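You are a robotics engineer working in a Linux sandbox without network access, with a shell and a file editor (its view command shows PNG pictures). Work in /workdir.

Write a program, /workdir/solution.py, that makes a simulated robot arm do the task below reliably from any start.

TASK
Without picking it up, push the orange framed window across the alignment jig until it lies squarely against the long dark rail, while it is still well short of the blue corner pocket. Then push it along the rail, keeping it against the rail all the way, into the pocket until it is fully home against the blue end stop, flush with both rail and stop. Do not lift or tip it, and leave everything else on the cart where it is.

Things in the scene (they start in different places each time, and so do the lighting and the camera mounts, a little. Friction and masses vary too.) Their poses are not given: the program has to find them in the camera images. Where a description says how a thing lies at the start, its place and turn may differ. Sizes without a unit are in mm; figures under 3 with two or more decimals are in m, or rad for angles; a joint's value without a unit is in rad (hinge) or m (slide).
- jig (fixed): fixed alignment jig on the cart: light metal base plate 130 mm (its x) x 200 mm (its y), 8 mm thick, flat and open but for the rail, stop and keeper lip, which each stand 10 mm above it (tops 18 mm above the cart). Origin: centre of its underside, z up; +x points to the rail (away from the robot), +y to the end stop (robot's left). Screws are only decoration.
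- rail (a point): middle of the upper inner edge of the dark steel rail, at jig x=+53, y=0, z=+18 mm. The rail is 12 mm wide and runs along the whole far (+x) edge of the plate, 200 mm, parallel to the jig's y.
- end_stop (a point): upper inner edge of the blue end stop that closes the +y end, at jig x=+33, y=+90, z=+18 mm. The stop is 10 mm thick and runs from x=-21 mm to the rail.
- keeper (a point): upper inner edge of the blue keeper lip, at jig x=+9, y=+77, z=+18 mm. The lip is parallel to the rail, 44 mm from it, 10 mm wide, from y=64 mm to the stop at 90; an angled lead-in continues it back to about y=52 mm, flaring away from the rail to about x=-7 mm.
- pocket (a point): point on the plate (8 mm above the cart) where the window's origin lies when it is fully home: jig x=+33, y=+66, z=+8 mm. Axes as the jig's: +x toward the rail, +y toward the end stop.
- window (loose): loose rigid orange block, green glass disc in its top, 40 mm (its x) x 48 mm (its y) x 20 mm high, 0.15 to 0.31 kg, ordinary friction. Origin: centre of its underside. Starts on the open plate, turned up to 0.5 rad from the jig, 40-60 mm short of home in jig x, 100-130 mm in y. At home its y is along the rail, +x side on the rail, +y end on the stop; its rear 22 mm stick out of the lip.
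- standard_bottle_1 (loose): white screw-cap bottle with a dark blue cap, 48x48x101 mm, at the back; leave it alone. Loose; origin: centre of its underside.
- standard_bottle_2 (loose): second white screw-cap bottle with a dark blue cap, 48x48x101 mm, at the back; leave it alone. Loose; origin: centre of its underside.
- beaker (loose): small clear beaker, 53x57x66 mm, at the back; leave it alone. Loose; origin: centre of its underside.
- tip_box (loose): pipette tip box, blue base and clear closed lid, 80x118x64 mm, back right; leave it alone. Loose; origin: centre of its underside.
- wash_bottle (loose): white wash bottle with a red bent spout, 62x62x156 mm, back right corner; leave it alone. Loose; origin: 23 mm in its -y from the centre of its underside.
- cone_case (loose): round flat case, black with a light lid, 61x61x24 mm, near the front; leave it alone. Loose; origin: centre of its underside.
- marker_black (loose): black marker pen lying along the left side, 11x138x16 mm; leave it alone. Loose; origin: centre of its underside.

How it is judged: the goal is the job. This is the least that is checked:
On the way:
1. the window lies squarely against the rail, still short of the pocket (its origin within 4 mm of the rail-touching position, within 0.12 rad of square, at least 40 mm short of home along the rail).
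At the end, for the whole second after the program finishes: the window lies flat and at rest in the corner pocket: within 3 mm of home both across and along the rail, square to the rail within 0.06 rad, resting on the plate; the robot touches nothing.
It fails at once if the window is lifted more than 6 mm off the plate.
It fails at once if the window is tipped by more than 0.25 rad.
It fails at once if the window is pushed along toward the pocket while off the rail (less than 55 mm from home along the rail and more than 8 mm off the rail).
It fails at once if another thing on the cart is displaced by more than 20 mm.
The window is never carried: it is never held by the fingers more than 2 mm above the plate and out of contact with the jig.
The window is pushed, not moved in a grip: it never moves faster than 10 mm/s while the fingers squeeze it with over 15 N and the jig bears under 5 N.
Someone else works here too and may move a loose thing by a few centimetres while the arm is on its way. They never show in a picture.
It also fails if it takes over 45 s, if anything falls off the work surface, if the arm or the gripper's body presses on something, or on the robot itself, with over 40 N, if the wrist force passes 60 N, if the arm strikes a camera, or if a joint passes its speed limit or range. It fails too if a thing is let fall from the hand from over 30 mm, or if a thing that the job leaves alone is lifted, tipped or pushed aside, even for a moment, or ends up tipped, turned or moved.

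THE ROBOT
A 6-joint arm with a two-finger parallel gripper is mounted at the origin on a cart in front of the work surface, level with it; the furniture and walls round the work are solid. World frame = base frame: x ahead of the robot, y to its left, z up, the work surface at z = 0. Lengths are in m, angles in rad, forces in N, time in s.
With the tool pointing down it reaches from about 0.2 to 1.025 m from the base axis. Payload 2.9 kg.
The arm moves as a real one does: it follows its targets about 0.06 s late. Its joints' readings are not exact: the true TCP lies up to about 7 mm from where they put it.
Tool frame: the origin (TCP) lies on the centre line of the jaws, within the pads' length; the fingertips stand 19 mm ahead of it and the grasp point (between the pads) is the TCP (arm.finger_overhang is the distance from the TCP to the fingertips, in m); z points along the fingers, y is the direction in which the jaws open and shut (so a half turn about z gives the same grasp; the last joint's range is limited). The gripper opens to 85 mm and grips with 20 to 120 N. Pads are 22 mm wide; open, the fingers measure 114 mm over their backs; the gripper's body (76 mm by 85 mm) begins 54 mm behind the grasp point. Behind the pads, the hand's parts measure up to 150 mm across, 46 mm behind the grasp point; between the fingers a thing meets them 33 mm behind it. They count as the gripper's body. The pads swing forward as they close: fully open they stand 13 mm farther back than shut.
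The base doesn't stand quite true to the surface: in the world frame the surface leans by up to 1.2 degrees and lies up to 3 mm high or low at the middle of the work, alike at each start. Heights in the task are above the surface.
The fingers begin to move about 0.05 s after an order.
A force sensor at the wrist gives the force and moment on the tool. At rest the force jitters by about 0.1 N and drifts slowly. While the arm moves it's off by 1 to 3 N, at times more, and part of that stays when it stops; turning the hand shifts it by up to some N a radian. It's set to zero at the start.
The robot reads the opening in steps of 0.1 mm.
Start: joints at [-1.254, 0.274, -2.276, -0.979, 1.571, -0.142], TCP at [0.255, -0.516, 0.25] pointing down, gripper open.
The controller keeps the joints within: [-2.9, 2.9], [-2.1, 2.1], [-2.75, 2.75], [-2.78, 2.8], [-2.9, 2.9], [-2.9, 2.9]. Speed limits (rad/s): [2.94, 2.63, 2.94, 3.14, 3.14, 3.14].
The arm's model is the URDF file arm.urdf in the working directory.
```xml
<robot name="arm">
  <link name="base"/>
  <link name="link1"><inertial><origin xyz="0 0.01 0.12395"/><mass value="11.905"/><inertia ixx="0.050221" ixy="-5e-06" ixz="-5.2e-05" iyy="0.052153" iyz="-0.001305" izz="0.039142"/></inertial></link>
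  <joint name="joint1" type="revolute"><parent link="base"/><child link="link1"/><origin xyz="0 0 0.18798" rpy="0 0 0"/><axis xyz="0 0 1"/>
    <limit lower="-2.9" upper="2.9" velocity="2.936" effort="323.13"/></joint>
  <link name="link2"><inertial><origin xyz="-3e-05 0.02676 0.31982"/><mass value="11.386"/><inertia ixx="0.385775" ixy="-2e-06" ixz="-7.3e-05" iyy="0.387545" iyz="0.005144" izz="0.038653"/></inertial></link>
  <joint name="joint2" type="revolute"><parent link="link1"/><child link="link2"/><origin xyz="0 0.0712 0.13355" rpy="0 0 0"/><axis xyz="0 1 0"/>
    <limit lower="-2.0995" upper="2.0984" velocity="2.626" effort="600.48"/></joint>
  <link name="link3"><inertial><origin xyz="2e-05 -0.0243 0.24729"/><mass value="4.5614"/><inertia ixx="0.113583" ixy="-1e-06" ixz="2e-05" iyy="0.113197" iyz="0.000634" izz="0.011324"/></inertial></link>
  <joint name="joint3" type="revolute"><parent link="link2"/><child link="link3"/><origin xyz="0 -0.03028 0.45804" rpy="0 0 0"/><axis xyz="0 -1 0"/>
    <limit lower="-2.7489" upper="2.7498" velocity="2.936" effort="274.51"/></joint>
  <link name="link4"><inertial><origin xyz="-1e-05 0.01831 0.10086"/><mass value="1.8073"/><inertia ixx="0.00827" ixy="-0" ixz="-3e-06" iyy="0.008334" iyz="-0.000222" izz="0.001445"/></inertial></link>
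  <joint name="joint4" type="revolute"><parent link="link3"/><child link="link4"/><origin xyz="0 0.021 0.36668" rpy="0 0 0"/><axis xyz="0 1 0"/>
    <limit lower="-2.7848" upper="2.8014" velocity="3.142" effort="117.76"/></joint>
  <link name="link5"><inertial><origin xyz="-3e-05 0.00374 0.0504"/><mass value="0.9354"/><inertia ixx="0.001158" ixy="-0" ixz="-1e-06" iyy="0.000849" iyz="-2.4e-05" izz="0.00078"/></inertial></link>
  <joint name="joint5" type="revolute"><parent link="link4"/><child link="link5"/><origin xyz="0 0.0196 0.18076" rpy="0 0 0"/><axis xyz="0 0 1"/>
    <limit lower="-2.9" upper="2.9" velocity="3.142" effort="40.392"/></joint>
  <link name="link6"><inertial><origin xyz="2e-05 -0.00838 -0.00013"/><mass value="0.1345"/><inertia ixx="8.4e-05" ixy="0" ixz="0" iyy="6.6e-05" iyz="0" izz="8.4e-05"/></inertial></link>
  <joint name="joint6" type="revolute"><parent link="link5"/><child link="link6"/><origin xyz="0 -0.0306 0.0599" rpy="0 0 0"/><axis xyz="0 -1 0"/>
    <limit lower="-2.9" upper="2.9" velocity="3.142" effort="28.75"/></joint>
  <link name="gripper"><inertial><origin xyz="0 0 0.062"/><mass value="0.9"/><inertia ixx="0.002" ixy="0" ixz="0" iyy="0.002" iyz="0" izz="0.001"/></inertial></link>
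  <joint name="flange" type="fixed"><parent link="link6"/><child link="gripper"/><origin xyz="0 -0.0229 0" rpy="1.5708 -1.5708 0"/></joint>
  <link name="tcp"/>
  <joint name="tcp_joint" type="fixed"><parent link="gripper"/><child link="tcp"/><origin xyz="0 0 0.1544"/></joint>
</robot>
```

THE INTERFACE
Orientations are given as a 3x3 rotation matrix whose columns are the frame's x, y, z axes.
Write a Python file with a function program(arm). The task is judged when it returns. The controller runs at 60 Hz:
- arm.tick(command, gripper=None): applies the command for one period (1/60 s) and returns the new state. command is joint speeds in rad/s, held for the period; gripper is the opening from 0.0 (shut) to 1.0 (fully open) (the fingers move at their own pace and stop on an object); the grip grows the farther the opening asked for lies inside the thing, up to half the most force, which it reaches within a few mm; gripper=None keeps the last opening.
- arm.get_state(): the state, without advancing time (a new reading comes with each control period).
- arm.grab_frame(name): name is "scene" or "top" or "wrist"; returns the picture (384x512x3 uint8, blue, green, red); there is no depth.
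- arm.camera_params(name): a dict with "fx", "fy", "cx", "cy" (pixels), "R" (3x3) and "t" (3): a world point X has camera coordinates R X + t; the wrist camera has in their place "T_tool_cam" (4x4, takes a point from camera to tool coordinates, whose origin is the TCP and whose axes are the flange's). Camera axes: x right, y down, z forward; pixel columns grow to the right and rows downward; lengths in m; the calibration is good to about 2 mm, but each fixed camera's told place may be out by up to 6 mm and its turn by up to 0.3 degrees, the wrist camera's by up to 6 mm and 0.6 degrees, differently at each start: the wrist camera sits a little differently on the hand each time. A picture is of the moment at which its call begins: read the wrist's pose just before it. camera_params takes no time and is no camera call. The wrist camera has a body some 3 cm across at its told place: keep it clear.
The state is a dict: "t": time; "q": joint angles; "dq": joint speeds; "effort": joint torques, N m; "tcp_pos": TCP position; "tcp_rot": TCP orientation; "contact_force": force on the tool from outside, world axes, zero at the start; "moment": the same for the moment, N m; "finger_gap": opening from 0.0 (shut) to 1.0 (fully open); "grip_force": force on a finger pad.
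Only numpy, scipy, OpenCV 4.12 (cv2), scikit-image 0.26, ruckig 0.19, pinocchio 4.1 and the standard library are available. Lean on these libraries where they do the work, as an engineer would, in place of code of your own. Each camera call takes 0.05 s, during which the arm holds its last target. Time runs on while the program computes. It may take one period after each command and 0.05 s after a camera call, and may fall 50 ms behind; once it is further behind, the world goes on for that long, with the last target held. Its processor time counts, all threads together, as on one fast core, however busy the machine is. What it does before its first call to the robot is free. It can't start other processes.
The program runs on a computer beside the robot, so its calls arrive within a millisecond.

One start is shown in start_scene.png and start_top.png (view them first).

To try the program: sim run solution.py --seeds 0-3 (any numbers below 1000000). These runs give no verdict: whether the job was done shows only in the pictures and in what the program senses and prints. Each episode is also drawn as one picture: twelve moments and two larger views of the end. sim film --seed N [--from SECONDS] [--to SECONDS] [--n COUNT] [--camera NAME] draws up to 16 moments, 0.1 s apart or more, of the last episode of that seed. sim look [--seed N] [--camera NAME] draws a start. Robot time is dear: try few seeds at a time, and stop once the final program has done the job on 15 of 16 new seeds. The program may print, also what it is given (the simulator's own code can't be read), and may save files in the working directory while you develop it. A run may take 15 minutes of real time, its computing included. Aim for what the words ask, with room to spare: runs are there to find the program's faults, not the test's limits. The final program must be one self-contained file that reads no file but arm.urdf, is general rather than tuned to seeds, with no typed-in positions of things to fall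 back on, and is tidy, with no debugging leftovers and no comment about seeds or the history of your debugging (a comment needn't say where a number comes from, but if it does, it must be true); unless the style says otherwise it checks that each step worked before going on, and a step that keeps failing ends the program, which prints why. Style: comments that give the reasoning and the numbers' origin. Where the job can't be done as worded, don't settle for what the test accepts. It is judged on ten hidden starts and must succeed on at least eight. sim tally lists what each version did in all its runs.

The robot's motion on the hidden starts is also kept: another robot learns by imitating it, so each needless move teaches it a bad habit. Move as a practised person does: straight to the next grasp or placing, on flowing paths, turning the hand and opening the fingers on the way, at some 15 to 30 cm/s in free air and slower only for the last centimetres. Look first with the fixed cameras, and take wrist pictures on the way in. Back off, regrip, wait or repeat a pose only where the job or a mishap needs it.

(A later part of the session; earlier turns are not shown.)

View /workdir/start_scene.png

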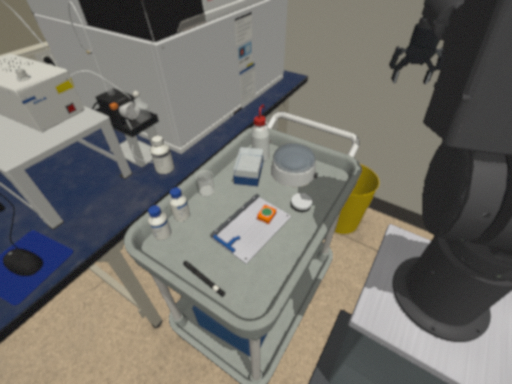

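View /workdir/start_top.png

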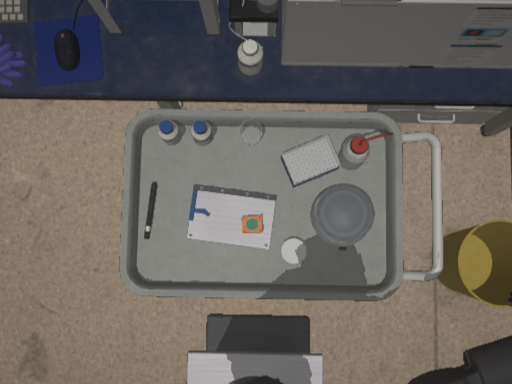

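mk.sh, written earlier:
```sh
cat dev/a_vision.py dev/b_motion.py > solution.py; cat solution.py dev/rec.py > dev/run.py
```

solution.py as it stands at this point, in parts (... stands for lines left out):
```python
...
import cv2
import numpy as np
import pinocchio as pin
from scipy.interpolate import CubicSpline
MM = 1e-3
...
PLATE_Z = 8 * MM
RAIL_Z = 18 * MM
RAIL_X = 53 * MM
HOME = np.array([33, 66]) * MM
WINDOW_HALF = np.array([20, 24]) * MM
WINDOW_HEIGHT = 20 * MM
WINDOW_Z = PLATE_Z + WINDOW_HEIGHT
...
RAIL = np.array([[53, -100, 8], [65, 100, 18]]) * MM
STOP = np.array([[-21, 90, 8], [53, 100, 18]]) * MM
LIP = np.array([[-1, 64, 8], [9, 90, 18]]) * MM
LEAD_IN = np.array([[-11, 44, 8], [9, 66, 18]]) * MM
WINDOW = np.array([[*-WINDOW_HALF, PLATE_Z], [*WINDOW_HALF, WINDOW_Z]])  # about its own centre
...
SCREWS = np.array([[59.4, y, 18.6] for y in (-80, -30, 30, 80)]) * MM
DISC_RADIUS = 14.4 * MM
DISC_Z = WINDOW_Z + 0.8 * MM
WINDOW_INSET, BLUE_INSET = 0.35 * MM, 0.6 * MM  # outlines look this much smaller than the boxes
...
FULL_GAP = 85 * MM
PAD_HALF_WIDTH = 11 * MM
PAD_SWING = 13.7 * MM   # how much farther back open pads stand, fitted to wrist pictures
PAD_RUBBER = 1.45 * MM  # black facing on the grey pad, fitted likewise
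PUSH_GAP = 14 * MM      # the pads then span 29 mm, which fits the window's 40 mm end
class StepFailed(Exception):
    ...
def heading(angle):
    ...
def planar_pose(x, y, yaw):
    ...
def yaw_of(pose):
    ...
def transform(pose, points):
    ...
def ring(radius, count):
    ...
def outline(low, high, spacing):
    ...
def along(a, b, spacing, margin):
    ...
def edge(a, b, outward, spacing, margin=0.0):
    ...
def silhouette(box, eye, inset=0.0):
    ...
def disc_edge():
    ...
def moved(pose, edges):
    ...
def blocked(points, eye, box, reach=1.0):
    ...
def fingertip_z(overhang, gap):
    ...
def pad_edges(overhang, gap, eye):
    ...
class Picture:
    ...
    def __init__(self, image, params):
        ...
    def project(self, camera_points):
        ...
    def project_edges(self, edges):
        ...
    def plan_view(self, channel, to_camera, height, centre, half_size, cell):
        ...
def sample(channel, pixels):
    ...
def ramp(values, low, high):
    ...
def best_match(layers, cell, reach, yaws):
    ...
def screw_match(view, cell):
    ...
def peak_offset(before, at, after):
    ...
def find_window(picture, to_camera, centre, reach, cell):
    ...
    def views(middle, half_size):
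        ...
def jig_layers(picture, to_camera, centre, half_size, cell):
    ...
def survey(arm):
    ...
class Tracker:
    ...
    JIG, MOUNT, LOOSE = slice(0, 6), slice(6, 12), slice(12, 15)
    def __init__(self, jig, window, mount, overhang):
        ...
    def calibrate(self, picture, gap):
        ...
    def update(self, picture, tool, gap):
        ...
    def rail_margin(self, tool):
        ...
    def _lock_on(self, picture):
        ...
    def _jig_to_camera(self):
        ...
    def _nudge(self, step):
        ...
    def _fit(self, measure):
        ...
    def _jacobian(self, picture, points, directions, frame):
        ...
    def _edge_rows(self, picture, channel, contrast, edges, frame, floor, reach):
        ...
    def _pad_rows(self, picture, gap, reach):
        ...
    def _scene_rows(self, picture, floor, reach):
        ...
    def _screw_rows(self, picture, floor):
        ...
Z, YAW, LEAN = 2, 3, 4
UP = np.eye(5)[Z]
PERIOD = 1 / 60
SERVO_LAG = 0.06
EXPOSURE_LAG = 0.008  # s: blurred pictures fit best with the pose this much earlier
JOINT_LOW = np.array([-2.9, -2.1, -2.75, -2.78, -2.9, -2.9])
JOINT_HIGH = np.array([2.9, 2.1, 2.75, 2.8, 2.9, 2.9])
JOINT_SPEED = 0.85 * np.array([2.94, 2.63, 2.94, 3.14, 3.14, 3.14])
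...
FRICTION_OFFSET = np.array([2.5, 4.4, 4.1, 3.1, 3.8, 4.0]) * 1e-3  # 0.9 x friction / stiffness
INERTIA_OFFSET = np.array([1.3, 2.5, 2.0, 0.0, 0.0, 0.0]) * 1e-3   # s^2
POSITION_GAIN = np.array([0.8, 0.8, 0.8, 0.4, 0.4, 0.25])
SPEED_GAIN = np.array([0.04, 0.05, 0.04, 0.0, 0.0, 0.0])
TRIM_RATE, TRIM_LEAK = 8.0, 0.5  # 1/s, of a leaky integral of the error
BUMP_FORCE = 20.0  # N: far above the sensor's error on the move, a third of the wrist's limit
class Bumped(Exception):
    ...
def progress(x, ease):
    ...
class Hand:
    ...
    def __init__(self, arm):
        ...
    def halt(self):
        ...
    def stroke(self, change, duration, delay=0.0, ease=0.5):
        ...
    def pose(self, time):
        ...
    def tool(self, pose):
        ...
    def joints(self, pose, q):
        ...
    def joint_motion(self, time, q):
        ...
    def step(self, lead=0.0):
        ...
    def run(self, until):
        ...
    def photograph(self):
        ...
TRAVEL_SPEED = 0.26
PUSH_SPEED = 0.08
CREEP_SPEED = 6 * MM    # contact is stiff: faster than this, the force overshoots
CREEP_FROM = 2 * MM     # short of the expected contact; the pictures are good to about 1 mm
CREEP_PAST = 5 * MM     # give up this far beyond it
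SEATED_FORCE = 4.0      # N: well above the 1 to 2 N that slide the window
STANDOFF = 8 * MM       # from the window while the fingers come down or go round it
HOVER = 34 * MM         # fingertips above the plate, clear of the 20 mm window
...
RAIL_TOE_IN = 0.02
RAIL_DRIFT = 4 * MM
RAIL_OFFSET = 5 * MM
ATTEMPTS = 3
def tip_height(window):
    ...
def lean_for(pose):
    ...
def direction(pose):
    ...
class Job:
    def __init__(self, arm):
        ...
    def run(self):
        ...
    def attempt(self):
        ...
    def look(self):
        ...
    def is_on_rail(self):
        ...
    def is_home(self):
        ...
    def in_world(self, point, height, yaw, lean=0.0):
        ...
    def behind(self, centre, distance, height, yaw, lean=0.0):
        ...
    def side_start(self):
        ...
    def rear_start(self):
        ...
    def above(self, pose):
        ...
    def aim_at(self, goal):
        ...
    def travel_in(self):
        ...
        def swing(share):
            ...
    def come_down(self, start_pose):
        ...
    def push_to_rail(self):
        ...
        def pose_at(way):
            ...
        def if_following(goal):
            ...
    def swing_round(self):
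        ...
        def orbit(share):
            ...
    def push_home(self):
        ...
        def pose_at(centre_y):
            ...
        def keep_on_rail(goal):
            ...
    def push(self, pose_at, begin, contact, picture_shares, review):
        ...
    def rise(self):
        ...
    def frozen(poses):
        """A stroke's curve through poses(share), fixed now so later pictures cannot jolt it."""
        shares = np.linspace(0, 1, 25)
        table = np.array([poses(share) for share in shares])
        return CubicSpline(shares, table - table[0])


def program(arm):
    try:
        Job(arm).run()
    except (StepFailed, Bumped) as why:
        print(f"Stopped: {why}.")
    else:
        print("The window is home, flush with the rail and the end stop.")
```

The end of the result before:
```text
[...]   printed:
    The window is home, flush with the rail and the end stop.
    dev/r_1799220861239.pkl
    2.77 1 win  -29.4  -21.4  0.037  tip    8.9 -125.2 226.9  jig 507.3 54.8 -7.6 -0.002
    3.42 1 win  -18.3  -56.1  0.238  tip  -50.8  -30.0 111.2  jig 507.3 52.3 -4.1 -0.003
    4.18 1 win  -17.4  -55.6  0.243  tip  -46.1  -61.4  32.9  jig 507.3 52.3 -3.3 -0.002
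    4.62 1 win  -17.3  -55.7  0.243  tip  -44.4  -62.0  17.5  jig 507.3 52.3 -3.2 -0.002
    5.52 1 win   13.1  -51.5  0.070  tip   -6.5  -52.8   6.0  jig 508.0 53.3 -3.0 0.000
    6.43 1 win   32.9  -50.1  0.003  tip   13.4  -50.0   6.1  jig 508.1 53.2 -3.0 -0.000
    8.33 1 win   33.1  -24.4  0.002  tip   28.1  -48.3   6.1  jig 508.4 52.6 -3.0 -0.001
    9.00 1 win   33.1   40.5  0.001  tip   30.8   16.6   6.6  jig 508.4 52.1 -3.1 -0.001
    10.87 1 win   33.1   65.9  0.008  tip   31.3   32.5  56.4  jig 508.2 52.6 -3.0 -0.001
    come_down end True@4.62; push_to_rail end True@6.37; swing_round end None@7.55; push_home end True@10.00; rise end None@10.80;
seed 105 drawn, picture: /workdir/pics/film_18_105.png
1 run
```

```bash
cd /workdir; python3 - <<'E'
s=open('dev/b_motion.py').read()
i=s.index("def program(arm):")
s=s[:i]+'''def program(arm):
    try:
        job = Job(arm)
        job.run()
    except (StepFailed, Bumped) as why:
        print(f"Stopped: {why}.")
    else:
        across, lengthwise = (job.tracker.window[:2] - HOME) / MM
        print(f"The window is home: seen {across:+.1f} mm across the rail, {lengthwise:+.1f} mm along it "
              f"and {job.tracker.window[2]:+.3f} rad from flush.")
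'''
open('dev/b_motion.py','w').write(s)
E
sh dev/mk.sh; sed -n 1,420p solution.py; awk 'length>115' solution.py
```

```bash
cd /workdir; sleep 1; sed -n '421,$p' solution.py
```

```text
"""Push the framed window against the jig's rail, then along the rail into the pocket.

The fingers are held a little apart and push with their front edges. Two points of
contact fix the window's heading, so it can be steered without being gripped:
  1. come down behind its long side and steer it square onto the rail;
  2. swing a quarter turn round its rear corner;
  3. push its rear end along the rail until the end stop is felt.
The top camera finds the jig and the window. Wrist pictures taken on the move refine
both and check each push; the wrist force sensor ends each push.

Lengths are in m and angles in rad. Sizes are the task's unless said otherwise.
"""
import cv2
import numpy as np
import pinocchio as pin
from scipy.interpolate import CubicSpline

MM = 1e-3
cv2.setNumThreads(1)  # all threads' processor time counts, so more of them gain nothing

# ---- The jig and the window, in the jig's frame ---------------------------------
PLATE_Z = 8 * MM
RAIL_Z = 18 * MM
RAIL_X = 53 * MM
HOME = np.array([33, 66]) * MM
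WINDOW_HALF = np.array([20, 24]) * MM
WINDOW_HEIGHT = 20 * MM
WINDOW_Z = PLATE_Z + WINDOW_HEIGHT
# Boxes as (lowest corner, highest corner). LEAD_IN only bounds the angled piece.
RAIL = np.array([[53, -100, 8], [65, 100, 18]]) * MM
STOP = np.array([[-21, 90, 8], [53, 100, 18]]) * MM
LIP = np.array([[-1, 64, 8], [9, 90, 18]]) * MM
LEAD_IN = np.array([[-11, 44, 8], [9, 66, 18]]) * MM
WINDOW = np.array([[*-WINDOW_HALF, PLATE_Z], [*WINDOW_HALF, WINDOW_Z]])  # about its own centre
# Measured in wrist pictures. The rail's screw heads serve as landmarks because, unlike
# the rail's own edges, they cannot be confused with the edge of a shadow.
SCREWS = np.array([[59.4, y, 18.6] for y in (-80, -30, 30, 80)]) * MM
DISC_RADIUS = 14.4 * MM
DISC_Z = WINDOW_Z + 0.8 * MM
WINDOW_INSET, BLUE_INSET = 0.35 * MM, 0.6 * MM  # outlines look this much smaller than the boxes

# ---- The hand -------------------------------------------------------------------
FULL_GAP = 85 * MM
PAD_HALF_WIDTH = 11 * MM
PAD_SWING = 13.7 * MM   # how much farther back open pads stand, fitted to wrist pictures
PAD_RUBBER = 1.45 * MM  # black facing on the grey pad, fitted likewise
PUSH_GAP = 14 * MM      # the pads then span 29 mm, which fits the window's 40 mm end


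class StepFailed(Exception):
    """A step could not be done; the message says why."""


# =================================================================================
# Geometry
# =================================================================================
def heading(angle):
    return np.array([np.cos(angle), np.sin(angle)])


def planar_pose(x, y, yaw):
    return pin.SE3(pin.rpy.rpyToMatrix(0.0, 0.0, yaw), np.array([x, y, 0.0])).homogeneous


def yaw_of(pose):
    return np.arctan2(pose[1, 0], pose[0, 0])


def transform(pose, points):
    return points @ pose[:3, :3].T + pose[:3, 3]


def ring(radius, count):
    return radius * heading(np.linspace(0, 2 * np.pi, count, endpoint=False)).T


def outline(low, high, spacing):
    """Points round the rectangle with the given corners."""
    corners = np.array([low, [high[0], low[1]], high, [low[0], high[1]], low])
    return np.vstack([along(a, b, spacing, 0) for a, b in zip(corners, corners[1:])])


def along(a, b, spacing, margin):
    """Evenly spaced points from a to b that keep a margin from both ends."""
    length = np.linalg.norm(b - a)
    count = max(1, round((length - 2 * margin) / spacing))
    distances = margin + (np.arange(count) + 0.5) / count * (length - 2 * margin)
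    return a + np.outer(distances / length, b - a)


def edge(a, b, outward, spacing, margin=0.0):
    """Samples of a straight edge as rows of (point, tangent, direction out of the thing)."""
    a, b = np.asarray(a), np.asarray(b)
    points = along(a, b, spacing, margin)
    return np.stack(np.broadcast_arrays(points, (b - a) / np.linalg.norm(b - a), outward), 1)


def silhouette(box, eye, inset=0.0):
    """Edge samples of a box's outline as seen from eye."""
    edges = []
    for i, j in ((0, 1), (0, 2), (1, 2)):
        for side_i, side_j in np.ndindex(2, 2):
            sign_i, sign_j = 2 * side_i - 1, 2 * side_j - 1
            # An edge is on the outline if just one of its two faces looks at the eye.
            if (sign_i * (eye[i] - box[side_i, i]) > 0) != (sign_j * (eye[j] - box[side_j, j]) > 0):
                ends, outward = box.copy(), np.zeros(3)
                ends[:, i], ends[:, j] = box[side_i, i], box[side_j, j]
                outward[[i, j]] = sign_i, sign_j
                edges.append(edge(*(ends - inset * outward), outward, 2.5 * MM, 2 * MM))
    return np.vstack(edges)


def disc_edge():
    """Edge samples of the rim of the window's green glass."""
    radial = np.c_[ring(1.0, 40), np.zeros(40)]
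    return np.stack([DISC_RADIUS * radial + [0, 0, DISC_Z], np.cross([0, 0, 1], radial), radial], 1)


def moved(pose, edges):
    """Edge samples carried into another frame."""
    edges = edges @ pose[:3, :3].T
    edges[:, 0] += pose[:3, 3]
    return edges


def blocked(points, eye, box, reach=1.0):
    """Which rays from eye through the points meet the box within reach x their length."""
    rays = points - eye + 1e-12
    near, far = (box[0] - 1 * MM - eye) / rays, (box[1] + 1 * MM - eye) / rays
    enter, leave = np.minimum(near, far).max(1), np.maximum(near, far).min(1)
    return (enter < leave) & (enter < reach)


def fingertip_z(overhang, gap):
    """How far the fingertips stand ahead of the TCP; the pads swing on an arc."""
    return overhang - PAD_SWING * (gap / FULL_GAP) ** 2


def pad_edges(overhang, gap, eye):
    """Edge samples (tool frame) of the pads' black facings, which are darker than all around."""
    tip, front = fingertip_z(overhang, gap), PAD_HALF_WIDTH
    edges = []
    for side in (-1, 1):
        face, seam = side * gap / 2, side * (gap / 2 + PAD_RUBBER)
        edges.append(edge((front, seam, tip), (front, seam, tip - 36 * MM), (0, side, 0), 2 * MM, 3 * MM))
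        if side * (eye[1] - face) < -5 * MM:  # the gripping face is in sight
            edges.append(edge((front, face, tip), (-front, face, tip), (0, 0, 1), 2 * MM, 3 * MM))
            edges.append(edge((-front, face, tip), (-front, face, tip - 20 * MM), (-1, 0, 0), 2 * MM, 3 * MM))
    return np.vstack(edges)


# =================================================================================
# Pictures
# =================================================================================
class Picture:
    """A camera frame as colour maps. Ratios of colours are used as shadows leave them alone."""

    def __init__(self, image, params):
        self.K = np.array([[params["fx"], 0, params["cx"]], [0, params["fy"], params["cy"]], [0, 0, 1]])
        self.size = np.array(image.shape[1::-1])
        blue, green, red = cv2.split(image.astype(np.float32))
        total = blue + green + red + 15  # the 15 calms the noise in black pixels
        self.orange = (red - blue) / total
        self.blue = -self.orange
        self.green = np.maximum(green - np.maximum(red, blue), 0) / total
        self.darkness = -np.log(total)

    def project(self, camera_points):
        pixels = camera_points @ self.K.T
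        return pixels[..., :2] / pixels[..., 2:]

    def project_edges(self, edges):
        """Pixels and outward unit normals of edge samples given in the camera's frame."""
        pixels = self.project(edges[:, 0])
        tangents, outward = (self.project(edges[:, 0] + 0.1 * MM * edges[:, k]) - pixels for k in (1, 2))
        normals = tangents[:, ::-1] * [1, -1] / np.linalg.norm(tangents, axis=1, keepdims=True)
        return pixels, normals * np.sign((normals * outward).sum(1, keepdims=True))

    def plan_view(self, channel, to_camera, height, centre, half_size, cell):
        """Resample a channel onto a square of the plane z = height, indexed [x, y]."""
        n = round(half_size / cell)
        x0, y0 = np.asarray(centre) - n * cell
        to_plane = np.array([[0, cell, x0], [cell, 0, y0], [0, 0, height], [0, 0, 1]])
        return cv2.warpPerspective(channel, self.K @ to_camera[:3] @ to_plane, (2 * n + 1, 2 * n + 1),
                                   flags=cv2.INTER_LINEAR | cv2.WARP_INVERSE_MAP)


def sample(channel, pixels):
    return cv2.remap(channel, pixels.astype(np.float32), None, cv2.INTER_LINEAR,
                     borderMode=cv2.BORDER_REPLICATE)


def ramp(values, low, high):
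    return np.clip((values - low) / (high - low), 0, 1)


def best_match(layers, cell, reach, yaws):
    """Search shifts and turns of a point pattern about the middle of some plan views.

    layers holds (view, points, weight); a pose scores the weighted sum of the views'
    means over their points. Returns (score, shift, yaw) of the best pose.
    """
    n = round(reach / cell)
    best = (-np.inf, None, None)
    for yaw in yaws:
        turn = planar_pose(0, 0, yaw)[:2, :2]
        score = np.zeros((2 * n + 1, 2 * n + 1), np.float32)
        for view, points, weight in layers:
            cells = np.rint(points @ turn.T / cell).astype(int) + len(view) // 2 - n
            shifted = np.lib.stride_tricks.sliding_window_view(view, score.shape)
            score += weight * shifted[cells[:, 0], cells[:, 1]].mean(0)
        peak = np.unravel_index(score.argmax(), score.shape)
        if score[peak] > best[0]:
            best = (score[peak], (np.array(peak) - n) * cell, yaw)
    return best


def screw_match(view, cell):
    """Likeness to a screw head (light ring, dark socket) at each cell of a view of darkness."""
    n = round(5 * MM / cell)
    radius = np.hypot(*np.mgrid[-n:n + 1, -n:n + 1]) * cell
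    # Soft edges, because pictures taken on the move are blurred.
    around = ramp(radius, 2.6 * MM, 4.4 * MM)
    socket = 1 - ramp(radius, 0.6 * MM, 2.4 * MM)
    template = (around + 1.5 * socket).astype(np.float32)
    in_picture = cv2.erode(np.uint8(view < 0), np.ones(template.shape))  # the view is 0 outside it
    return np.pad(cv2.matchTemplate(view, template, cv2.TM_CCOEFF_NORMED), n) * in_picture


def peak_offset(before, at, after):
    """Where the parabola through three evenly spaced values peaks, in steps from the middle."""
    return np.clip(0.5 * (after - before) / np.maximum(2 * at - before - after, 1e-9), -1, 1)


def find_window(picture, to_camera, centre, reach, cell):
    """Coarse (x, y, yaw) of the window within reach of centre, or None if it is not seen."""
    def views(middle, half_size):
        place = (to_camera, WINDOW_Z, middle, half_size, cell)
        return (ramp(picture.plan_view(picture.green, *place), 0.01, 0.05),
                ramp(picture.plan_view(picture.orange, *place), 0.08, 0.18))

    # A green disc in an orange ring gives the place whatever the turn ...
    green, orange = views(centre, reach + 20 * MM)
    score, shift, _ = best_match([(green, ring(11 * MM, 12), 0.5), (orange, ring(18 * MM, 16), 0.5)],
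                                 cell, reach, [0.0])
    if score < 0.6:  # neither colour alone can score over 0.5
        return None
    # ... and then the frame's outline gives the turn.
    centre = centre + shift
    green, orange = views(centre, 45 * MM)
    inner, outer = WINDOW_HALF - 1.5 * MM, WINDOW_HALF + 2.5 * MM
    _, shift, yaw = best_match([(green, ring(DISC_RADIUS - 1.5 * MM, 24), 1),
                                (orange, outline(-inner, inner, 3 * MM), 1),
                                (orange, outline(-outer, outer, 3 * MM), -0.5)],
                               cell, 4 * MM, np.arange(-1.3, 1.31, 0.04))
    return np.array([*(centre + shift), yaw])


def jig_layers(picture, to_camera, centre, half_size, cell):
    """The jig as layers for best_match: the blue parts score up to 1, the rail up to 0.7."""
    place = (to_camera, RAIL_Z, centre, half_size, cell)
    blue = ramp(picture.plan_view(picture.blue, *place), 0.06, 0.2)
    inside = [outline(box[0, :2] + 2.5 * MM, box[1, :2] - 2.5 * MM, 6 * MM) for box in (STOP, LIP)]
    around = outline(STOP[0, :2] - 4 * MM, STOP[1, :2] + 4 * MM, 6 * MM)
    # A top-hat wider than the rail's 12 mm brings out dark strips and ignores broad shadows.
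    kernel = np.ones([2 * round(8 * MM / cell) + 1] * 2)
    strips = ramp(cv2.morphologyEx(picture.plan_view(picture.darkness, *place), cv2.MORPH_TOPHAT, kernel), 0, 0.4)
    rail = outline(RAIL[0, :2] + 2.5 * MM, RAIL[1, :2] - 2.5 * MM, 16 * MM)
    return [(blue, np.vstack(inside), 1), (blue, around, -1), (strips, rail, 0.7)]


def survey(arm):
    """Poses of the jig (4x4, world) and the window (x, y, yaw on the jig) from the top camera."""
    params = arm.camera_params("top")
    picture = Picture(arm.grab_frame("top"), params)
    to_camera = pin.SE3(params["R"], params["t"]).homogeneous
    eye, axis = -params["R"].T @ params["t"], params["R"][2]
    view_centre = (eye - axis * eye[2] / axis[2])[:2]
    cell = 2 * MM  # about one pixel
    window = find_window(picture, to_camera, view_centre, 0.35, cell)
    if window is None:
        return None

    # The window lies on the plate, so the jig's origin is within 100 mm of it.
    layers = jig_layers(picture, to_camera, window[:2], 0.24, cell)
    score, shift, yaw = best_match(layers, cell, 0.1, np.arange(-0.6, 0.61, 0.03))
    if score < 0.9:  # more than the rail alone can score
        return None
    jig = planar_pose(*(window[:2] + shift), yaw)
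    on_jig = np.linalg.inv(jig) @ planar_pose(*window)
    return jig, np.array([*on_jig[:2, 3], yaw_of(on_jig)])


class Tracker:
    """Iterated Kalman filter that fits the model's edges to wrist pictures.

    It estimates the jig's pose (6), the camera's mount (6) and the window's pose on the
    jig (3). The pads are in every picture and pin the mount down, so the fingertips are
    known relative to the jig despite the errors of the told mount and the joint readings.
    """
    JIG, MOUNT, LOOSE = slice(0, 6), slice(6, 12), slice(12, 15)

    def __init__(self, jig, window, mount, overhang):
        self.jig, self.window, self.mount, self.overhang = jig, window, np.array(mount), overhang
        # Spreads that cover the stated errors: top camera and arm together, the
        # surface's lean, the wrist camera's place and turn.
        self.cov = np.diag(np.r_[10 * MM, 10 * MM, 5 * MM, 0.015, 0.015, 0.03,
                                 [4 * MM] * 3, [0.006] * 3, np.ones(3)] ** 2)
        self.tool = None     # the tool's pose at the last picture
        self.lens = None     # any wrist picture, for its projection
        self.locked = False  # whether the wrist camera has found the jig yet

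    def calibrate(self, picture, gap):
        """Fit the mount to the pads. Wide-open fingers show the camera's distance best."""
        self.lens = picture
        edges = moved(np.linalg.inv(self.mount), pad_edges(self.overhang, gap, self.mount[:3, 3]))[::2]
        _, normals = picture.project_edges(edges)
        # The mount's error is worth some 20 pixels, so search it coarsely first.
        steps = np.arange(-7, 7.1, 1.0) * MM
        shifts = np.stack(np.meshgrid(steps, steps, steps), -1).reshape(-1, 1, 3)
        pixels = picture.project(edges[:, 0] - shifts)
        dark = cv2.GaussianBlur(picture.darkness, (0, 0), 1.0)
        contrast = sample(dark, pixels - 1.5 * normals) - sample(dark, pixels + 1.5 * normals)
        best = np.clip(contrast, -0.5, 0.5).mean(1).argmax()
        self._nudge(np.r_[np.zeros(6), shifts[best, 0], np.zeros(6)])
        self._fit(lambda reach: [self._pad_rows(picture, gap, reach)])

    def update(self, picture, tool, gap):
        """Take in a picture made at the given tool pose. True if the window was measured."""
        if self.tool is not None:
            # The joint readings' error changes as the arm moves (about 1 % of the way),
            # which looks like a slow drift of the jig.
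            step = np.linalg.inv(self.tool) @ tool
            way, turn = np.linalg.norm(step[:3, 3]), np.linalg.norm(pin.log3(step[:3, :3]))
            drift = np.repeat([0.01 * way + 1 * MM * turn, 0.01 * way + 0.005 * turn], 3)
            self.cov[self.JIG, self.JIG] += np.diag(drift ** 2)
        self.tool = tool
        if not self.locked and not self._lock_on(picture):
            return False

        # The window is looked for afresh on the whole plate: someone may have moved it.
        last = self.window
        found = find_window(picture, self._jig_to_camera(), np.zeros(2), 0.1, 1.25 * MM)
        self.window = last if found is None else found
        self.cov[self.LOOSE, :] = self.cov[:, self.LOOSE] = 0
        self.cov[self.LOOSE, self.LOOSE] = np.diag([5 * MM, 5 * MM, 0.1]) ** 2

        # The picture's lower part, from the fingertips down, is full of the hand.
        tip = np.array([PAD_HALF_WIDTH, 0, fingertip_z(self.overhang, gap)])
        floor = picture.project(transform(np.linalg.inv(self.mount), tip))[1] - 4
        jac = self._fit(lambda reach: [self._pad_rows(picture, gap, reach), self._screw_rows(picture, floor),
                                       *self._scene_rows(picture, floor, reach)])
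        # In full view the window gives 116 samples; between the hand and the rail, about 55.
        seen = jac[:, self.LOOSE].any(1).sum() >= 40
        if not seen:
            self.window = last
        return seen

    def rail_margin(self, tool):
        """By how many pixels two screws would lie inside a picture made at a tool pose."""
        pixels = self.lens.project(transform(np.linalg.inv(tool @ self.mount) @ self.jig, SCREWS))
        return np.sort(np.minimum(pixels, self.lens.size - pixels).min(1))[-2]

    def _lock_on(self, picture):
        """Remove the top camera's error, too large for the edge fit, by a coarse search."""
        to_camera, centre, half_size, cell = self._jig_to_camera(), np.zeros(2), 0.16, 1 * MM
        heads = screw_match(picture.plan_view(picture.darkness, to_camera, RAIL_Z, centre, half_size, cell), cell)
        heads = cv2.dilate(ramp(heads, 0.4, 0.65), np.ones((3, 3)))
        layers = [*jig_layers(picture, to_camera, centre, half_size, cell), (heads, SCREWS[:, :2], 1.5)]
        score, shift, yaw = best_match(layers, cell, 28 * MM, np.arange(-0.075, 0.08, 0.015))
        self.locked = score > 0.8  # two screws (0.75) and some of the rail are enough
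        if self.locked:
            self.jig = self.jig @ planar_pose(*shift, yaw)
        return self.locked

    def _jig_to_camera(self):
        return np.linalg.inv(self.tool @ self.mount) @ self.jig

    def _nudge(self, step):
        self.jig = self.jig @ pin.exp6(step[self.JIG]).homogeneous
        self.mount = self.mount @ pin.exp6(step[self.MOUNT]).homogeneous
        self.window = self.window + step[self.LOOSE]

    def _fit(self, measure):
        """Gauss-Newton on measure(search reach in pixels) -> [(Jacobian, residual, spread)].
        Returns the Jacobian of the samples that matched in the end."""
        prior, total = np.linalg.inv(self.cov), np.zeros(15)
        for reach in (7, 4, 2):
            rows = measure(reach)
            jac, res = (np.concatenate([row[k] for row in rows]) for k in (0, 1))
            spread = np.concatenate([np.full(len(row[1]), row[2]) for row in rows])
            step = np.zeros(15)
            for _ in range(3):  # Cauchy weights mute edges that belong to something else
                weight = 1 / spread ** 2 / (1 + ((res - jac @ step) / (0.35 * reach)) ** 2)
                information = prior + jac.T @ (weight[:, None] * jac)
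                step = np.linalg.solve(information, jac.T @ (weight * res) - prior @ total)
            self._nudge(step)
            total += step
        self.cov = np.linalg.inv(information)
        return jac

    def _jacobian(self, picture, points, directions, frame):
        """How far each point's image moves along its direction per unit of each unknown.

        frame is "tool" (points in the tool's frame), "jig" or "window" (both in the jig's).
        """
        to_camera = np.linalg.inv(self.mount) if frame == "tool" else self._jig_to_camera()
        seen = transform(to_camera, points)
        scaled = directions * picture.K.diagonal()[:2] / seen[:, 2:]
        gradient = np.c_[scaled, -(scaled * seen[:, :2]).sum(1) / seen[:, 2]]
        jac = np.zeros((len(points), 15))
        jac[:, self.MOUNT] = -np.c_[gradient, np.cross(seen, gradient)]
        gradient = gradient @ to_camera[:3, :3]
        if frame != "tool":
            jac[:, self.JIG] = np.c_[gradient, np.cross(points, gradient)]
        if frame == "window":
            lever = points - [*self.window[:2], 0]
            jac[:, self.LOOSE] = np.c_[gradient[:, :2], np.cross(lever, gradient)[:, 2]]
        return jac

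                cells = np.array([i + peak_offset(*match[i - 1:i + 2, j]), j + peak_offset(*match[i, j - 1:j + 2])])
```

```text
    def _edge_rows(self, picture, channel, contrast, edges, frame, floor, reach):
        """Look along each sample's normal for the steepest fall of the channel."""
        to_camera = np.linalg.inv(self.mount) if frame == "tool" else self._jig_to_camera()
        pixels, normals = picture.project_edges(moved(to_camera, edges))
        offsets = np.arange(-reach - 1, reach + 1.1, 0.5)
        profiles = sample(channel, pixels[:, None] + offsets[:, None] * normals[:, None])
        fall = profiles[:, :-4] - profiles[:, 4:]
        peak = fall.argmax(1)
        before, at, after = (fall[np.arange(len(fall)), np.clip(peak + k, 0, 4 * reach)] for k in (-1, 0, 1))
        residual = 0.5 * (peak + peak_offset(before, at, after)) - reach
        limit = np.minimum(picture.size, [np.inf, floor]) - reach - 2
        good = ((at > contrast) & (peak > 0) & (peak < 4 * reach)
                & (pixels > reach + 2).all(1) & (pixels < limit).all(1))
        # Neighbouring samples share their errors, hence the generous spread of a pixel.
        return self._jacobian(picture, edges[good, 0], normals[good], frame), residual[good], 1.0

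    def _pad_rows(self, picture, gap, reach):
        edges = pad_edges(self.overhang, gap, self.mount[:3, 3])
        return self._edge_rows(picture, picture.darkness, 0.2, edges, "tool", np.inf, reach)

    def _scene_rows(self, picture, floor, reach):
        """Rows from the outlines of the window, its glass and the blue parts, where not hidden."""
        eye = np.linalg.inv(self._jig_to_camera())[:3, 3]
        to_jig = planar_pose(*self.window)
        to_window = np.linalg.inv(to_jig)
        frame = moved(to_jig, silhouette(WINDOW, transform(to_window, eye), WINDOW_INSET))
        for box in (RAIL, STOP, LIP, LEAD_IN):
            frame = frame[~blocked(frame[:, 0], eye, box)]
        blue = []
        for box, other in ((STOP, LIP), (LIP, STOP)):
            edges = silhouette(box, eye, BLUE_INSET)
            points = edges[:, 0]
            # Blue against blue shows no edge, whether it is in front or behind.
            hidden = (blocked(points, eye, other, np.inf) | blocked(points, eye, LEAD_IN, np.inf)
                      | blocked(points, eye, RAIL)
                      | blocked(transform(to_window, points), transform(to_window, eye), WINDOW, np.inf))
            blue.append(edges[~hidden])
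        sets = ((picture.orange, 0.08, frame, "window"),
                (picture.green, 0.03, moved(to_jig, disc_edge()), "window"),
                (picture.blue, 0.08, np.vstack(blue), "jig"))
        return [self._edge_rows(picture, *one, floor, reach) for one in sets if len(one[2])]

    def _screw_rows(self, picture, floor):
        to_camera, cell = self._jig_to_camera(), 0.5 * MM
        width, height = picture.size
        points, residuals = [], []
        for screw in SCREWS:
            expected = picture.project(transform(to_camera, screw))
            if not (10 < expected[0] < width - 10 and 10 < expected[1] < min(floor, height) - 10):
                continue
            match = screw_match(picture.plan_view(picture.darkness, to_camera, screw[2], screw[:2],
                                                  11 * MM, cell), cell)
            i, j = np.unravel_index(match.argmax(), match.shape)
            if match[i, j] > 0.55:
                cells = np.array([i + peak_offset(*match[i - 1:i + 2, j]), j + peak_offset(*match[i, j - 1:j + 2])])
                found = screw + np.r_[(cells - len(match) // 2) * cell, 0]
                points += [screw, screw]
                residuals += list(picture.project(transform(to_camera, found)) - expected)
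        directions = np.tile(np.eye(2), (len(points) // 2, 1))
        return self._jacobian(picture, np.reshape(points, (-1, 3)), directions, "jig"), np.array(residuals), 0.25


# =================================================================================
# Moving the hand
# =================================================================================
# A hand pose is (x, y, z, yaw, lean). The point is midway between the fingertips' front
# corners, yaw is the way it pushes, and lean tips the wrist forward over that point.
Z, YAW, LEAN = 2, 3, 4
UP = np.eye(5)[Z]

PERIOD = 1 / 60
SERVO_LAG = 0.06
EXPOSURE_LAG = 0.008  # s: blurred pictures fit best with the pose this much earlier
JOINT_LOW = np.array([-2.9, -2.1, -2.75, -2.78, -2.9, -2.9])
JOINT_HIGH = np.array([2.9, 2.1, 2.75, 2.8, 2.9, 2.9])
JOINT_SPEED = 0.85 * np.array([2.94, 2.63, 2.94, 3.14, 3.14, 3.14])
# Left alone, a reversing joint sticks for about 0.01 rad, 3 to 4 mm at the fingertips:
# enough to drag the window off the rail. So the target is offset by what friction and
# inertia will cost, and feedback on the readings takes up the rest. The numbers come from
# a servo model fitted to logged moves; the arm rings at position gains of 3 to 4.
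FRICTION_OFFSET = np.array([2.5, 4.4, 4.1, 3.1, 3.8, 4.0]) * 1e-3  # 0.9 x friction / stiffness
INERTIA_OFFSET = np.array([1.3, 2.5, 2.0, 0.0, 0.0, 0.0]) * 1e-3   # s^2
POSITION_GAIN = np.array([0.8, 0.8, 0.8, 0.4, 0.4, 0.25])
SPEED_GAIN = np.array([0.04, 0.05, 0.04, 0.0, 0.0, 0.0])
TRIM_RATE, TRIM_LEAK = 8.0, 0.5  # 1/s, of a leaky integral of the error
BUMP_FORCE = 20.0  # N: far above the sensor's error on the move, a third of the wrist's limit


class Bumped(Exception):
    """The hand met something unforeseen and has stopped."""


def progress(x, ease):
    """Share of a stroke done at time share x: cosine ramps, each of share ease, round a cruise."""
    x = min(max(x, 0.0), 1.0)
    if x > 0.5:
        return 1 - progress(1 - x, ease)
    covered = x - ease / 2 if x > ease else (x - ease / np.pi * np.sin(np.pi * x / ease)) / 2
    return covered / (1 - ease)


class Hand:
    """Follows a sum of smooth strokes. Strokes may overlap in time, so moves flow into one
    another and a correction can be added to a move that is under way."""

    def __init__(self, arm):
        self.arm = arm
        self.model = pin.buildModelFromUrdf("arm.urdf")
        self.data = self.model.createData()
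        self.tcp = self.model.getFrameId("tcp")
        self.tip = np.array([PAD_HALF_WIDTH, 0, fingertip_z(arm.finger_overhang, PUSH_GAP)])
        self.state = arm.get_state()
        self.target = self.state["q"].copy()  # the controller's target: the sum of the speeds sent
        self.trim = np.zeros(6)
        self.sense = np.zeros(6)  # -1 to 1: the way each joint is, or last was, turning
        self.force_offset = np.zeros(3)
        self.clock = 0.0
        self.halt()

    def halt(self):
        """Drop all strokes and hold where the hand really is."""
        rotation = self.state["tcp_rot"]
        self.origin = np.r_[self.state["tcp_pos"] + rotation @ self.tip,
                            yaw_of(rotation), -np.arcsin(rotation[2, 0])]
        self.strokes = []

    def stroke(self, change, duration, delay=0.0, ease=0.5):
        """Add a stroke: a change of pose, or a curve giving that change for shares 0 to 1.
        Returns the time at which it ends."""
        curve = change if callable(change) else lambda share: share * change
        self.strokes.append((curve, self.clock + delay, duration, ease))
        return self.clock + delay + duration

    def pose(self, time):
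        """The planned pose at a time; at infinity, where all strokes end."""
        return self.origin + sum(curve(progress((time - start) / duration, ease))
                                 for curve, start, duration, ease in self.strokes)

    def tool(self, pose):
        """The tool frame (4x4) for a hand pose."""
        rotation = pin.rpy.rpyToMatrix(np.pi, pose[LEAN], pose[YAW])
        return pin.SE3(rotation, pose[:3] - rotation @ self.tip).homogeneous

    def joints(self, pose, q):
        """Inverse kinematics by Newton's method from the nearby joint angles q."""
        tool = self.tool(pose)
        for _ in range(3):
            jac = pin.computeFrameJacobian(self.model, self.data, q, self.tcp, pin.LOCAL_WORLD_ALIGNED)
            now = pin.updateFramePlacement(self.model, self.data, self.tcp)
            miss = np.concatenate([tool[:3, 3] - now.translation, pin.log3(tool[:3, :3] @ now.rotation.T)])
            q = q + np.linalg.solve(jac, miss)
        return q

    def joint_motion(self, time, q):
        """The planned joint angles, speeds and accelerations at a time."""
        before, now, after = (self.joints(self.pose(time + k * PERIOD), q) for k in (-1, 0, 1))
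        return now, (after - before) / (2 * PERIOD), (after - 2 * now + before) / PERIOD ** 2

    def step(self, lead=0.0):
        """Run one control period. Returns the force that has newly arisen on the hand."""
        q, dq = self.state["q"], self.state["dq"]
        due, due_speed, _ = self.joint_motion(self.clock, q)
        # Aiming ahead by the servo's lag makes the arm run on time.
        target, speed, acceleration = self.joint_motion(self.clock + PERIOD + SERVO_LAG + lead, due)
        self.sense += 0.5 * (np.sign(speed) - self.sense) * ramp(np.abs(speed), 0, 0.003)
        error = np.clip(due - q, -0.005, 0.005)
        self.trim += (TRIM_RATE * error - TRIM_LEAK * self.trim) * PERIOD
        target += FRICTION_OFFSET * self.sense + INERTIA_OFFSET * acceleration
        target += POSITION_GAIN * error + SPEED_GAIN * (due_speed - dq) + self.trim
        command = (np.clip(target, JOINT_LOW + 0.01, JOINT_HIGH - 0.01) - self.target) / PERIOD
        command = np.clip(command, -JOINT_SPEED, JOINT_SPEED)
        self.state = self.arm.tick(command, PUSH_GAP / FULL_GAP)
        self.target += command * PERIOD
        self.clock += PERIOD
        # The sensor's zero wanders by several N as the hand moves and turns, but slowly,
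        # whereas contact builds up within a tenth of a second.
        force = self.state["contact_force"] - self.force_offset
        self.force_offset += force * PERIOD / 0.3
        return force

    def run(self, until):
        """Follow the strokes in free air up to a time."""
        while self.clock < until:
            if np.linalg.norm(self.step()) > BUMP_FORCE:
                self.halt()
                raise Bumped("the hand met something on its way")

    def photograph(self):
        """A wrist picture, with the tool's pose and the fingers' gap at that moment."""
        # The target stands still for the call's three periods. Placed where it should be
        # halfway through them, it lets the arm coast on instead of stuttering.
        self.step(lead=1.5 * PERIOD)
        state = self.arm.get_state()
        image = self.arm.grab_frame("wrist")
        self.clock += 3 * PERIOD
        self.state = self.arm.get_state()
        pin.framesForwardKinematics(self.model, self.data, state["q"] - EXPOSURE_LAG * state["dq"])
        tool = self.data.oMf[self.tcp].homogeneous.copy()
        return Picture(image, self.arm.camera_params("wrist")), tool, state["finger_gap"] * FULL_GAP


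# =================================================================================
# The job
# =================================================================================
TRAVEL_SPEED = 0.26
PUSH_SPEED = 0.08
CREEP_SPEED = 6 * MM    # contact is stiff: faster than this, the force overshoots
CREEP_FROM = 2 * MM     # short of the expected contact; the pictures are good to about 1 mm
CREEP_PAST = 5 * MM     # give up this far beyond it
SEATED_FORCE = 4.0      # N: well above the 1 to 2 N that slide the window
STANDOFF = 8 * MM       # from the window while the fingers come down or go round it
HOVER = 34 * MM         # fingertips above the plate, clear of the 20 mm window
# Along the rail the hand is turned slightly toward it, so the outer finger leads and turns
# the window's nose onto the rail; it also edges toward the rail, so that the pads' friction
# holds the tail there. It is set a little outward to keep the inner finger off the rail.
RAIL_TOE_IN = 0.02
RAIL_DRIFT = 4 * MM
RAIL_OFFSET = 5 * MM
ATTEMPTS = 3


def tip_height(window):
    """Fingertips above the plate: low, so that the push cannot tip the window, but above
    the 10 mm lead-in where the fingers could meet that."""
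    return 6 * MM if window[1] < 15 * MM else 14 * MM


def lean_for(pose):
    """By the URDF, an upright hand nearer than about 0.45 m to the base folds the elbow to its
    limit on the way down. This much lean keeps the elbow some 0.05 rad clear of it."""
    return np.clip(5 * (0.46 - np.linalg.norm(pose[:2])), 0, 0.5)


def direction(pose):
    """The change of pose per metre pushed."""
    return np.r_[heading(pose[YAW]), 0, 0, 0]


class Job:
    def __init__(self, arm):
        self.hand = Hand(arm)
        for _ in range(ATTEMPTS):
            found = survey(arm)
            if found:
                break
        else:
            raise StepFailed("the top camera does not show the window on the jig")
        params = arm.camera_params("wrist")
        self.tracker = Tracker(*found, params["T_tool_cam"], arm.finger_overhang)
        self.tracker.calibrate(Picture(arm.grab_frame("wrist"), params), self.hand.state["finger_gap"] * FULL_GAP)
        self.detour_ends = 0.0  # when the last large change of aim will have been made

    def run(self):
        """Do the job. A step that goes wrong is taken up again from above the window."""
        self.travel_in()
        for _ in range(ATTEMPTS):
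            try:
                trouble = self.attempt()
            except Bumped as bump:
                trouble = str(bump)
            self.rise()
            if self.look() and self.is_home():
                return
            trouble = trouble or "the window is not flush in the pocket"
            print(f"Not done yet: {trouble}.")
        raise StepFailed(trouble)

    def attempt(self):
        """One pass through the pushes still needed. Returns what went wrong, if anything."""
        on_rail = self.is_on_rail()
        if not self.come_down(self.rear_start if on_rail else self.side_start):
            return "the window is not seen to stay in front of the fingers"
        if not on_rail:
            felt = self.push_to_rail()
            if not (self.look() and self.is_on_rail()):
                return "the window is not square on the rail" if felt else "the rail was not felt"
            self.swing_round()
        if not self.push_home():
            return "the push along the rail did not reach the end stop"
        return None

    # ---- Seeing -----------------------------------------------------------------
    def look(self):
        return self.tracker.update(*self.hand.photograph())

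    def is_on_rail(self):
        """Within half of what the task allows at the end (3 mm, 0.06 rad)."""
        x, _, yaw = self.tracker.window
        return abs(x - HOME[0]) < 1.5 * MM and abs(yaw) < 0.03

    def is_home(self):
        return self.is_on_rail() and abs(self.tracker.window[1] - HOME[1]) < 1.5 * MM

    # ---- Poses ------------------------------------------------------------------
    def in_world(self, point, height, yaw, lean=0.0):
        """The hand pose for a point on the jig, a height above its plate and a yaw on it."""
        jig = self.tracker.jig
        return np.r_[transform(jig, np.r_[point, PLATE_Z + height]), yaw_of(jig) + yaw, lean]

    def behind(self, centre, distance, height, yaw, lean=0.0):
        """The pose at which the fingers touch a face that far behind centre. A leaning hand
        touches the face's top edge, so its tips stay back a little."""
        distance = distance + (WINDOW_HEIGHT - height) * np.tan(lean)
        return self.in_world(centre - distance * heading(yaw), height, yaw, lean)

    def side_start(self):
        """Where the push across begins: facing the middle of the window's long side."""
        window = self.tracker.window
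        place = (window[:2], WINDOW_HALF[0] + STANDOFF, tip_height(window), window[2])
        return self.behind(*place, lean_for(self.behind(*place)))

    def rear_start(self):
        """Where the push along the rail begins: facing the window's rear end."""
        window = self.tracker.window
        return self.behind(window[:2] - [RAIL_OFFSET, 0], WINDOW_HALF[1] + STANDOFF,
                           tip_height(window), np.pi / 2 - RAIL_TOE_IN)

    def above(self, pose):
        return pose + (HOVER - tip_height(self.tracker.window)) * UP

    # ---- Steps ------------------------------------------------------------------
    def aim_at(self, goal):
        """Bend the strokes under way so that they end at goal. True if that took only a
        small change, one that fits within the gap left between fingers and window."""
        change = goal - self.hand.pose(np.inf)
        size = np.linalg.norm(change[:3]) + 20 * MM * np.abs(change[YAW:]).sum()  # at the fingers' edges
        ends = self.hand.stroke(change, 0.35 + size / 0.12 + 0.4 * np.abs(change[YAW:]).max())
        small = size < STANDOFF / 2
        if not small:
            self.detour_ends = max(self.detour_ends, ends)
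        return small

    def travel_in(self):
        """Swing round the base to above the window, turning and narrowing the fingers on
        the way. The descent starts late, to stay high over the things on the cart."""
        hand = self.hand
        start, goal = hand.pose(np.inf), self.above(self.side_start())
        radii = np.hypot([start[0], goal[0]], [start[1], goal[1]])
        bearings = np.arctan2([start[1], goal[1]], [start[0], goal[0]])
        square = yaw_of(self.tracker.jig)

        def swing(share):
            # Drawing in, and turning from the jig's yaw to the window's, both come late:
            # that keeps the rail in the wrist camera's sight.
            radius = np.interp(share ** 3, [0, 1], radii)
            point = radius * heading(np.interp(share, [0, 1], bearings))
            turn = share * (square - start[YAW]) + share ** 4 * (goal[YAW] - square)
            return np.r_[point - start[:2], 0, turn, 0]

        ease = 0.35
        duration = radii.mean() * abs(bearings[1] - bearings[0]) / (1 - ease) / TRAVEL_SPEED
        arrival = hand.stroke(swing, duration, ease=ease)
        hand.stroke((goal[Z] - start[Z]) * UP, 1.7, delay=duration - 1.4, ease=0.4)
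        hand.stroke(goal[LEAN] * np.eye(5)[LEAN], 1.1, delay=duration - 1.1)
        # Lower down the camera loses the rail, so the first picture is timed to show it best.
        best = max(arrival - np.arange(0.8, 1.3, 0.05),
                   key=lambda time: self.tracker.rail_margin(hand.tool(hand.pose(time))))
        for time in (best, arrival - 0.5):
            hand.run(time)
            if self.look():
                self.aim_at(self.above(self.side_start()))
        hand.run(arrival - 0.1)

    def come_down(self, start_pose):
        """Lower the fingers to start_pose() once a picture confirms that they are above it.
        True if the window is still there when they are down."""
        hand = self.hand
        for _ in range(2 * ATTEMPTS):
            hand.run(self.detour_ends - 0.15)
            if not self.look():
                # From higher up and over the plate's middle, everything is in sight.
                lookout = self.in_world([10 * MM, -20 * MM], 0.15, 0.0)
                lookout[LEAN] = lean_for(lookout)
                self.aim_at(lookout)
            elif self.aim_at(self.above(start_pose())):
                break
        else:
            return False
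        down = hand.stroke(start_pose() - hand.pose(np.inf), 0.7)
        hand.run(down - 0.35)
        if not self.look() or np.linalg.norm((start_pose() - hand.pose(np.inf))[:3]) > STANDOFF / 2:
            hand.halt()
            return False
        self.aim_at(start_pose())
        return True

    def push_to_rail(self):
        """Push the window onto the rail along an arc that squares it up. True if the rail was felt."""
        x, y, yaw = self.tracker.window
        height, lean = tip_height(self.tracker.window), self.hand.pose(np.inf)[LEAN]
        # The window runs along its own heading, which eases to zero 4 mm before the rail.
        # Two fingers 29 mm apart can turn it on a radius of about 50 mm; the task's
        # worst start (0.5 rad, 40 mm to go) asks for 54 mm. The rail squares up any rest.
        xs = np.linspace(x - STANDOFF * np.cos(yaw), HOME[0], 200)
        turned = ramp(xs, min(x, HOME[0] - STANDOFF), HOME[0] - 4 * MM)
        yaws = yaw * (1 - np.array([progress(share, 0.25) for share in turned]))
        ys = y - STANDOFF * np.sin(yaw) + np.r_[0, np.cumsum(np.tan(yaws[1:]) * np.diff(xs))]
        # The arc must not carry it off the rail's open end, nor far toward the pocket.
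        ys += ramp(xs, xs[0], xs[-1]) * (np.clip(ys[-1], min(y, -70 * MM), max(y, 0)) - ys[-1])
        ways = xs + 50 * MM * np.abs(yaw - yaws)  # turning counts as way, so tight arcs go slower

        def pose_at(way):
            centre_x, centre_y, centre_yaw = (np.interp(way, ways, values) for values in (xs, ys, yaws))
            return self.behind(np.array([centre_x, centre_y]), WINDOW_HALF[0], height, centre_yaw, lean)

        def if_following(goal):
            # A window that has slipped askew would strike the rail corner first.
            skew = yaw_of(self.tracker.jig) + self.tracker.window[2] - yaw_of(self.tracker.tool)
            return goal if abs(skew) < 0.25 else None

        return self.push(pose_at, ways[0], ways[-1], [0.62], if_following)

    def swing_round(self):
        """Back off and go round the window's rear corner, facing the window all the way."""
        hand, window = self.hand, self.tracker.window.copy()
        start, goal = hand.pose(np.inf), self.rear_start()
        back = -STANDOFF * direction(start)

        def orbit(share):
            # The fingers' front stays STANDOFF outside the window's corner at every yaw.
            yaw = share * (np.pi / 2 - RAIL_TOE_IN)
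            return self.behind(window[:2], WINDOW_HALF @ heading(yaw) + STANDOFF, tip_height(window),
                               yaw, start[LEAN] * (1 - share))

        first = orbit(0)
        rest = goal - (start + back) - (orbit(1) - first)
        hand.stroke(back, 0.4)
        done = hand.stroke(self.frozen(lambda share: orbit(share) + share * rest), 1.45, delay=0.05, ease=0.4)
        hand.run(done - 0.4)

    def push_home(self):
        """Push the window along the rail to the end stop. True if the stop was felt."""
        x, y, _ = self.tracker.window
        height = tip_height(self.tracker.window)

        def pose_at(centre_y):
            drift = RAIL_DRIFT * ramp(centre_y, y, max(HOME[1], y + 10 * MM))
            return self.behind(np.array([x - RAIL_OFFSET + drift, centre_y]), WINDOW_HALF[1], height,
                               np.pi / 2 - RAIL_TOE_IN)

        def keep_on_rail(goal):
            # The pads drag the window with them, so sideways the hand only edges in, by the
            # gap that is seen. A big gap needs a new push from the side.
            gap = HOME[0] - self.tracker.window[0]
            if gap > 4 * MM:
                return None
            inward = direction(self.in_world(HOME, 0, 0))
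            return goal + (np.clip(gap, 0, 2 * MM) - (goal - self.hand.pose(np.inf)) @ inward) * inward

        return self.push(pose_at, y - STANDOFF, HOME[1], [0.35, 0.68], keep_on_rail)

    def push(self, pose_at, begin, contact, picture_shares, review):
        """Follow pose_at(coordinate) from begin toward contact, creep the last millimetres
        and stop on feeling resistance. True if it was felt.

        Pictures at the given shares of the time correct the goal. review(goal) may amend
        the corrected goal, or return None to break off.
        """
        hand, ease = self.hand, 0.4
        blend = 0.25  # the creep starts this long before the push ends, so the hand never stops
        end = contact - CREEP_FROM - CREEP_SPEED * blend / 2
        duration = 0.5 + abs(end - begin) / PUSH_SPEED
        started = hand.clock
        hand.stroke(self.frozen(lambda share: pose_at(begin + share * (end - begin))), duration, ease=ease)
        forward, creep = direction(pose_at(contact)), contact + CREEP_PAST - end
        creep_time = creep / CREEP_SPEED + blend
        give_up = hand.stroke(creep * forward, creep_time, delay=duration - blend, ease=blend / creep_time)
        pictures = [started + share * duration for share in picture_shares]
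        felt = False
        while not felt and hand.clock < give_up:
            if pictures and hand.clock > pictures[0]:
                pictures.pop(0)
                if self.look():
                    goal = review(pose_at(end) + creep * forward)
                    if goal is None:
                        break
                    self.aim_at(goal)
            force = hand.step()
            # The sensor is noisier at speed, so only the creep uses the fine threshold.
            limit = SEATED_FORCE if hand.clock > started + duration - blend else BUMP_FORCE / 2
            felt = -force @ forward[:3] > limit
            if not felt and np.linalg.norm(force) > BUMP_FORCE:
                hand.halt()
                raise Bumped("the hand met something during a push")
        hand.halt()
        return felt

    def rise(self):
        """Back away from the window, so as not to drag it, and lift the fingers clear."""
        hand = self.hand
        pose = hand.pose(np.inf)
        clear = self.in_world(self.tracker.window[:2], 55 * MM, 0.0)[Z]
        hand.stroke(-STANDOFF * direction(pose), 0.45)
        done = hand.stroke(max(clear - pose[Z], 0) * UP, 0.6, delay=0.2)
        while hand.clock < done:
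            hand.step()

    @staticmethod
    def frozen(poses):
        """A stroke's curve through poses(share), fixed now so later pictures cannot jolt it."""
        shares = np.linspace(0, 1, 25)
        table = np.array([poses(share) for share in shares])
        return CubicSpline(shares, table - table[0])


def program(arm):
    try:
        job = Job(arm)
        job.run()
    except (StepFailed, Bumped) as why:
        print(f"Stopped: {why}.")
    else:
        across, lengthwise = (job.tracker.window[:2] - HOME) / MM
        print(f"The window is home: seen {across:+.1f} mm across the rail, {lengthwise:+.1f} mm along it "
              f"and {job.tracker.window[2]:+.3f} rad from flush.")
```

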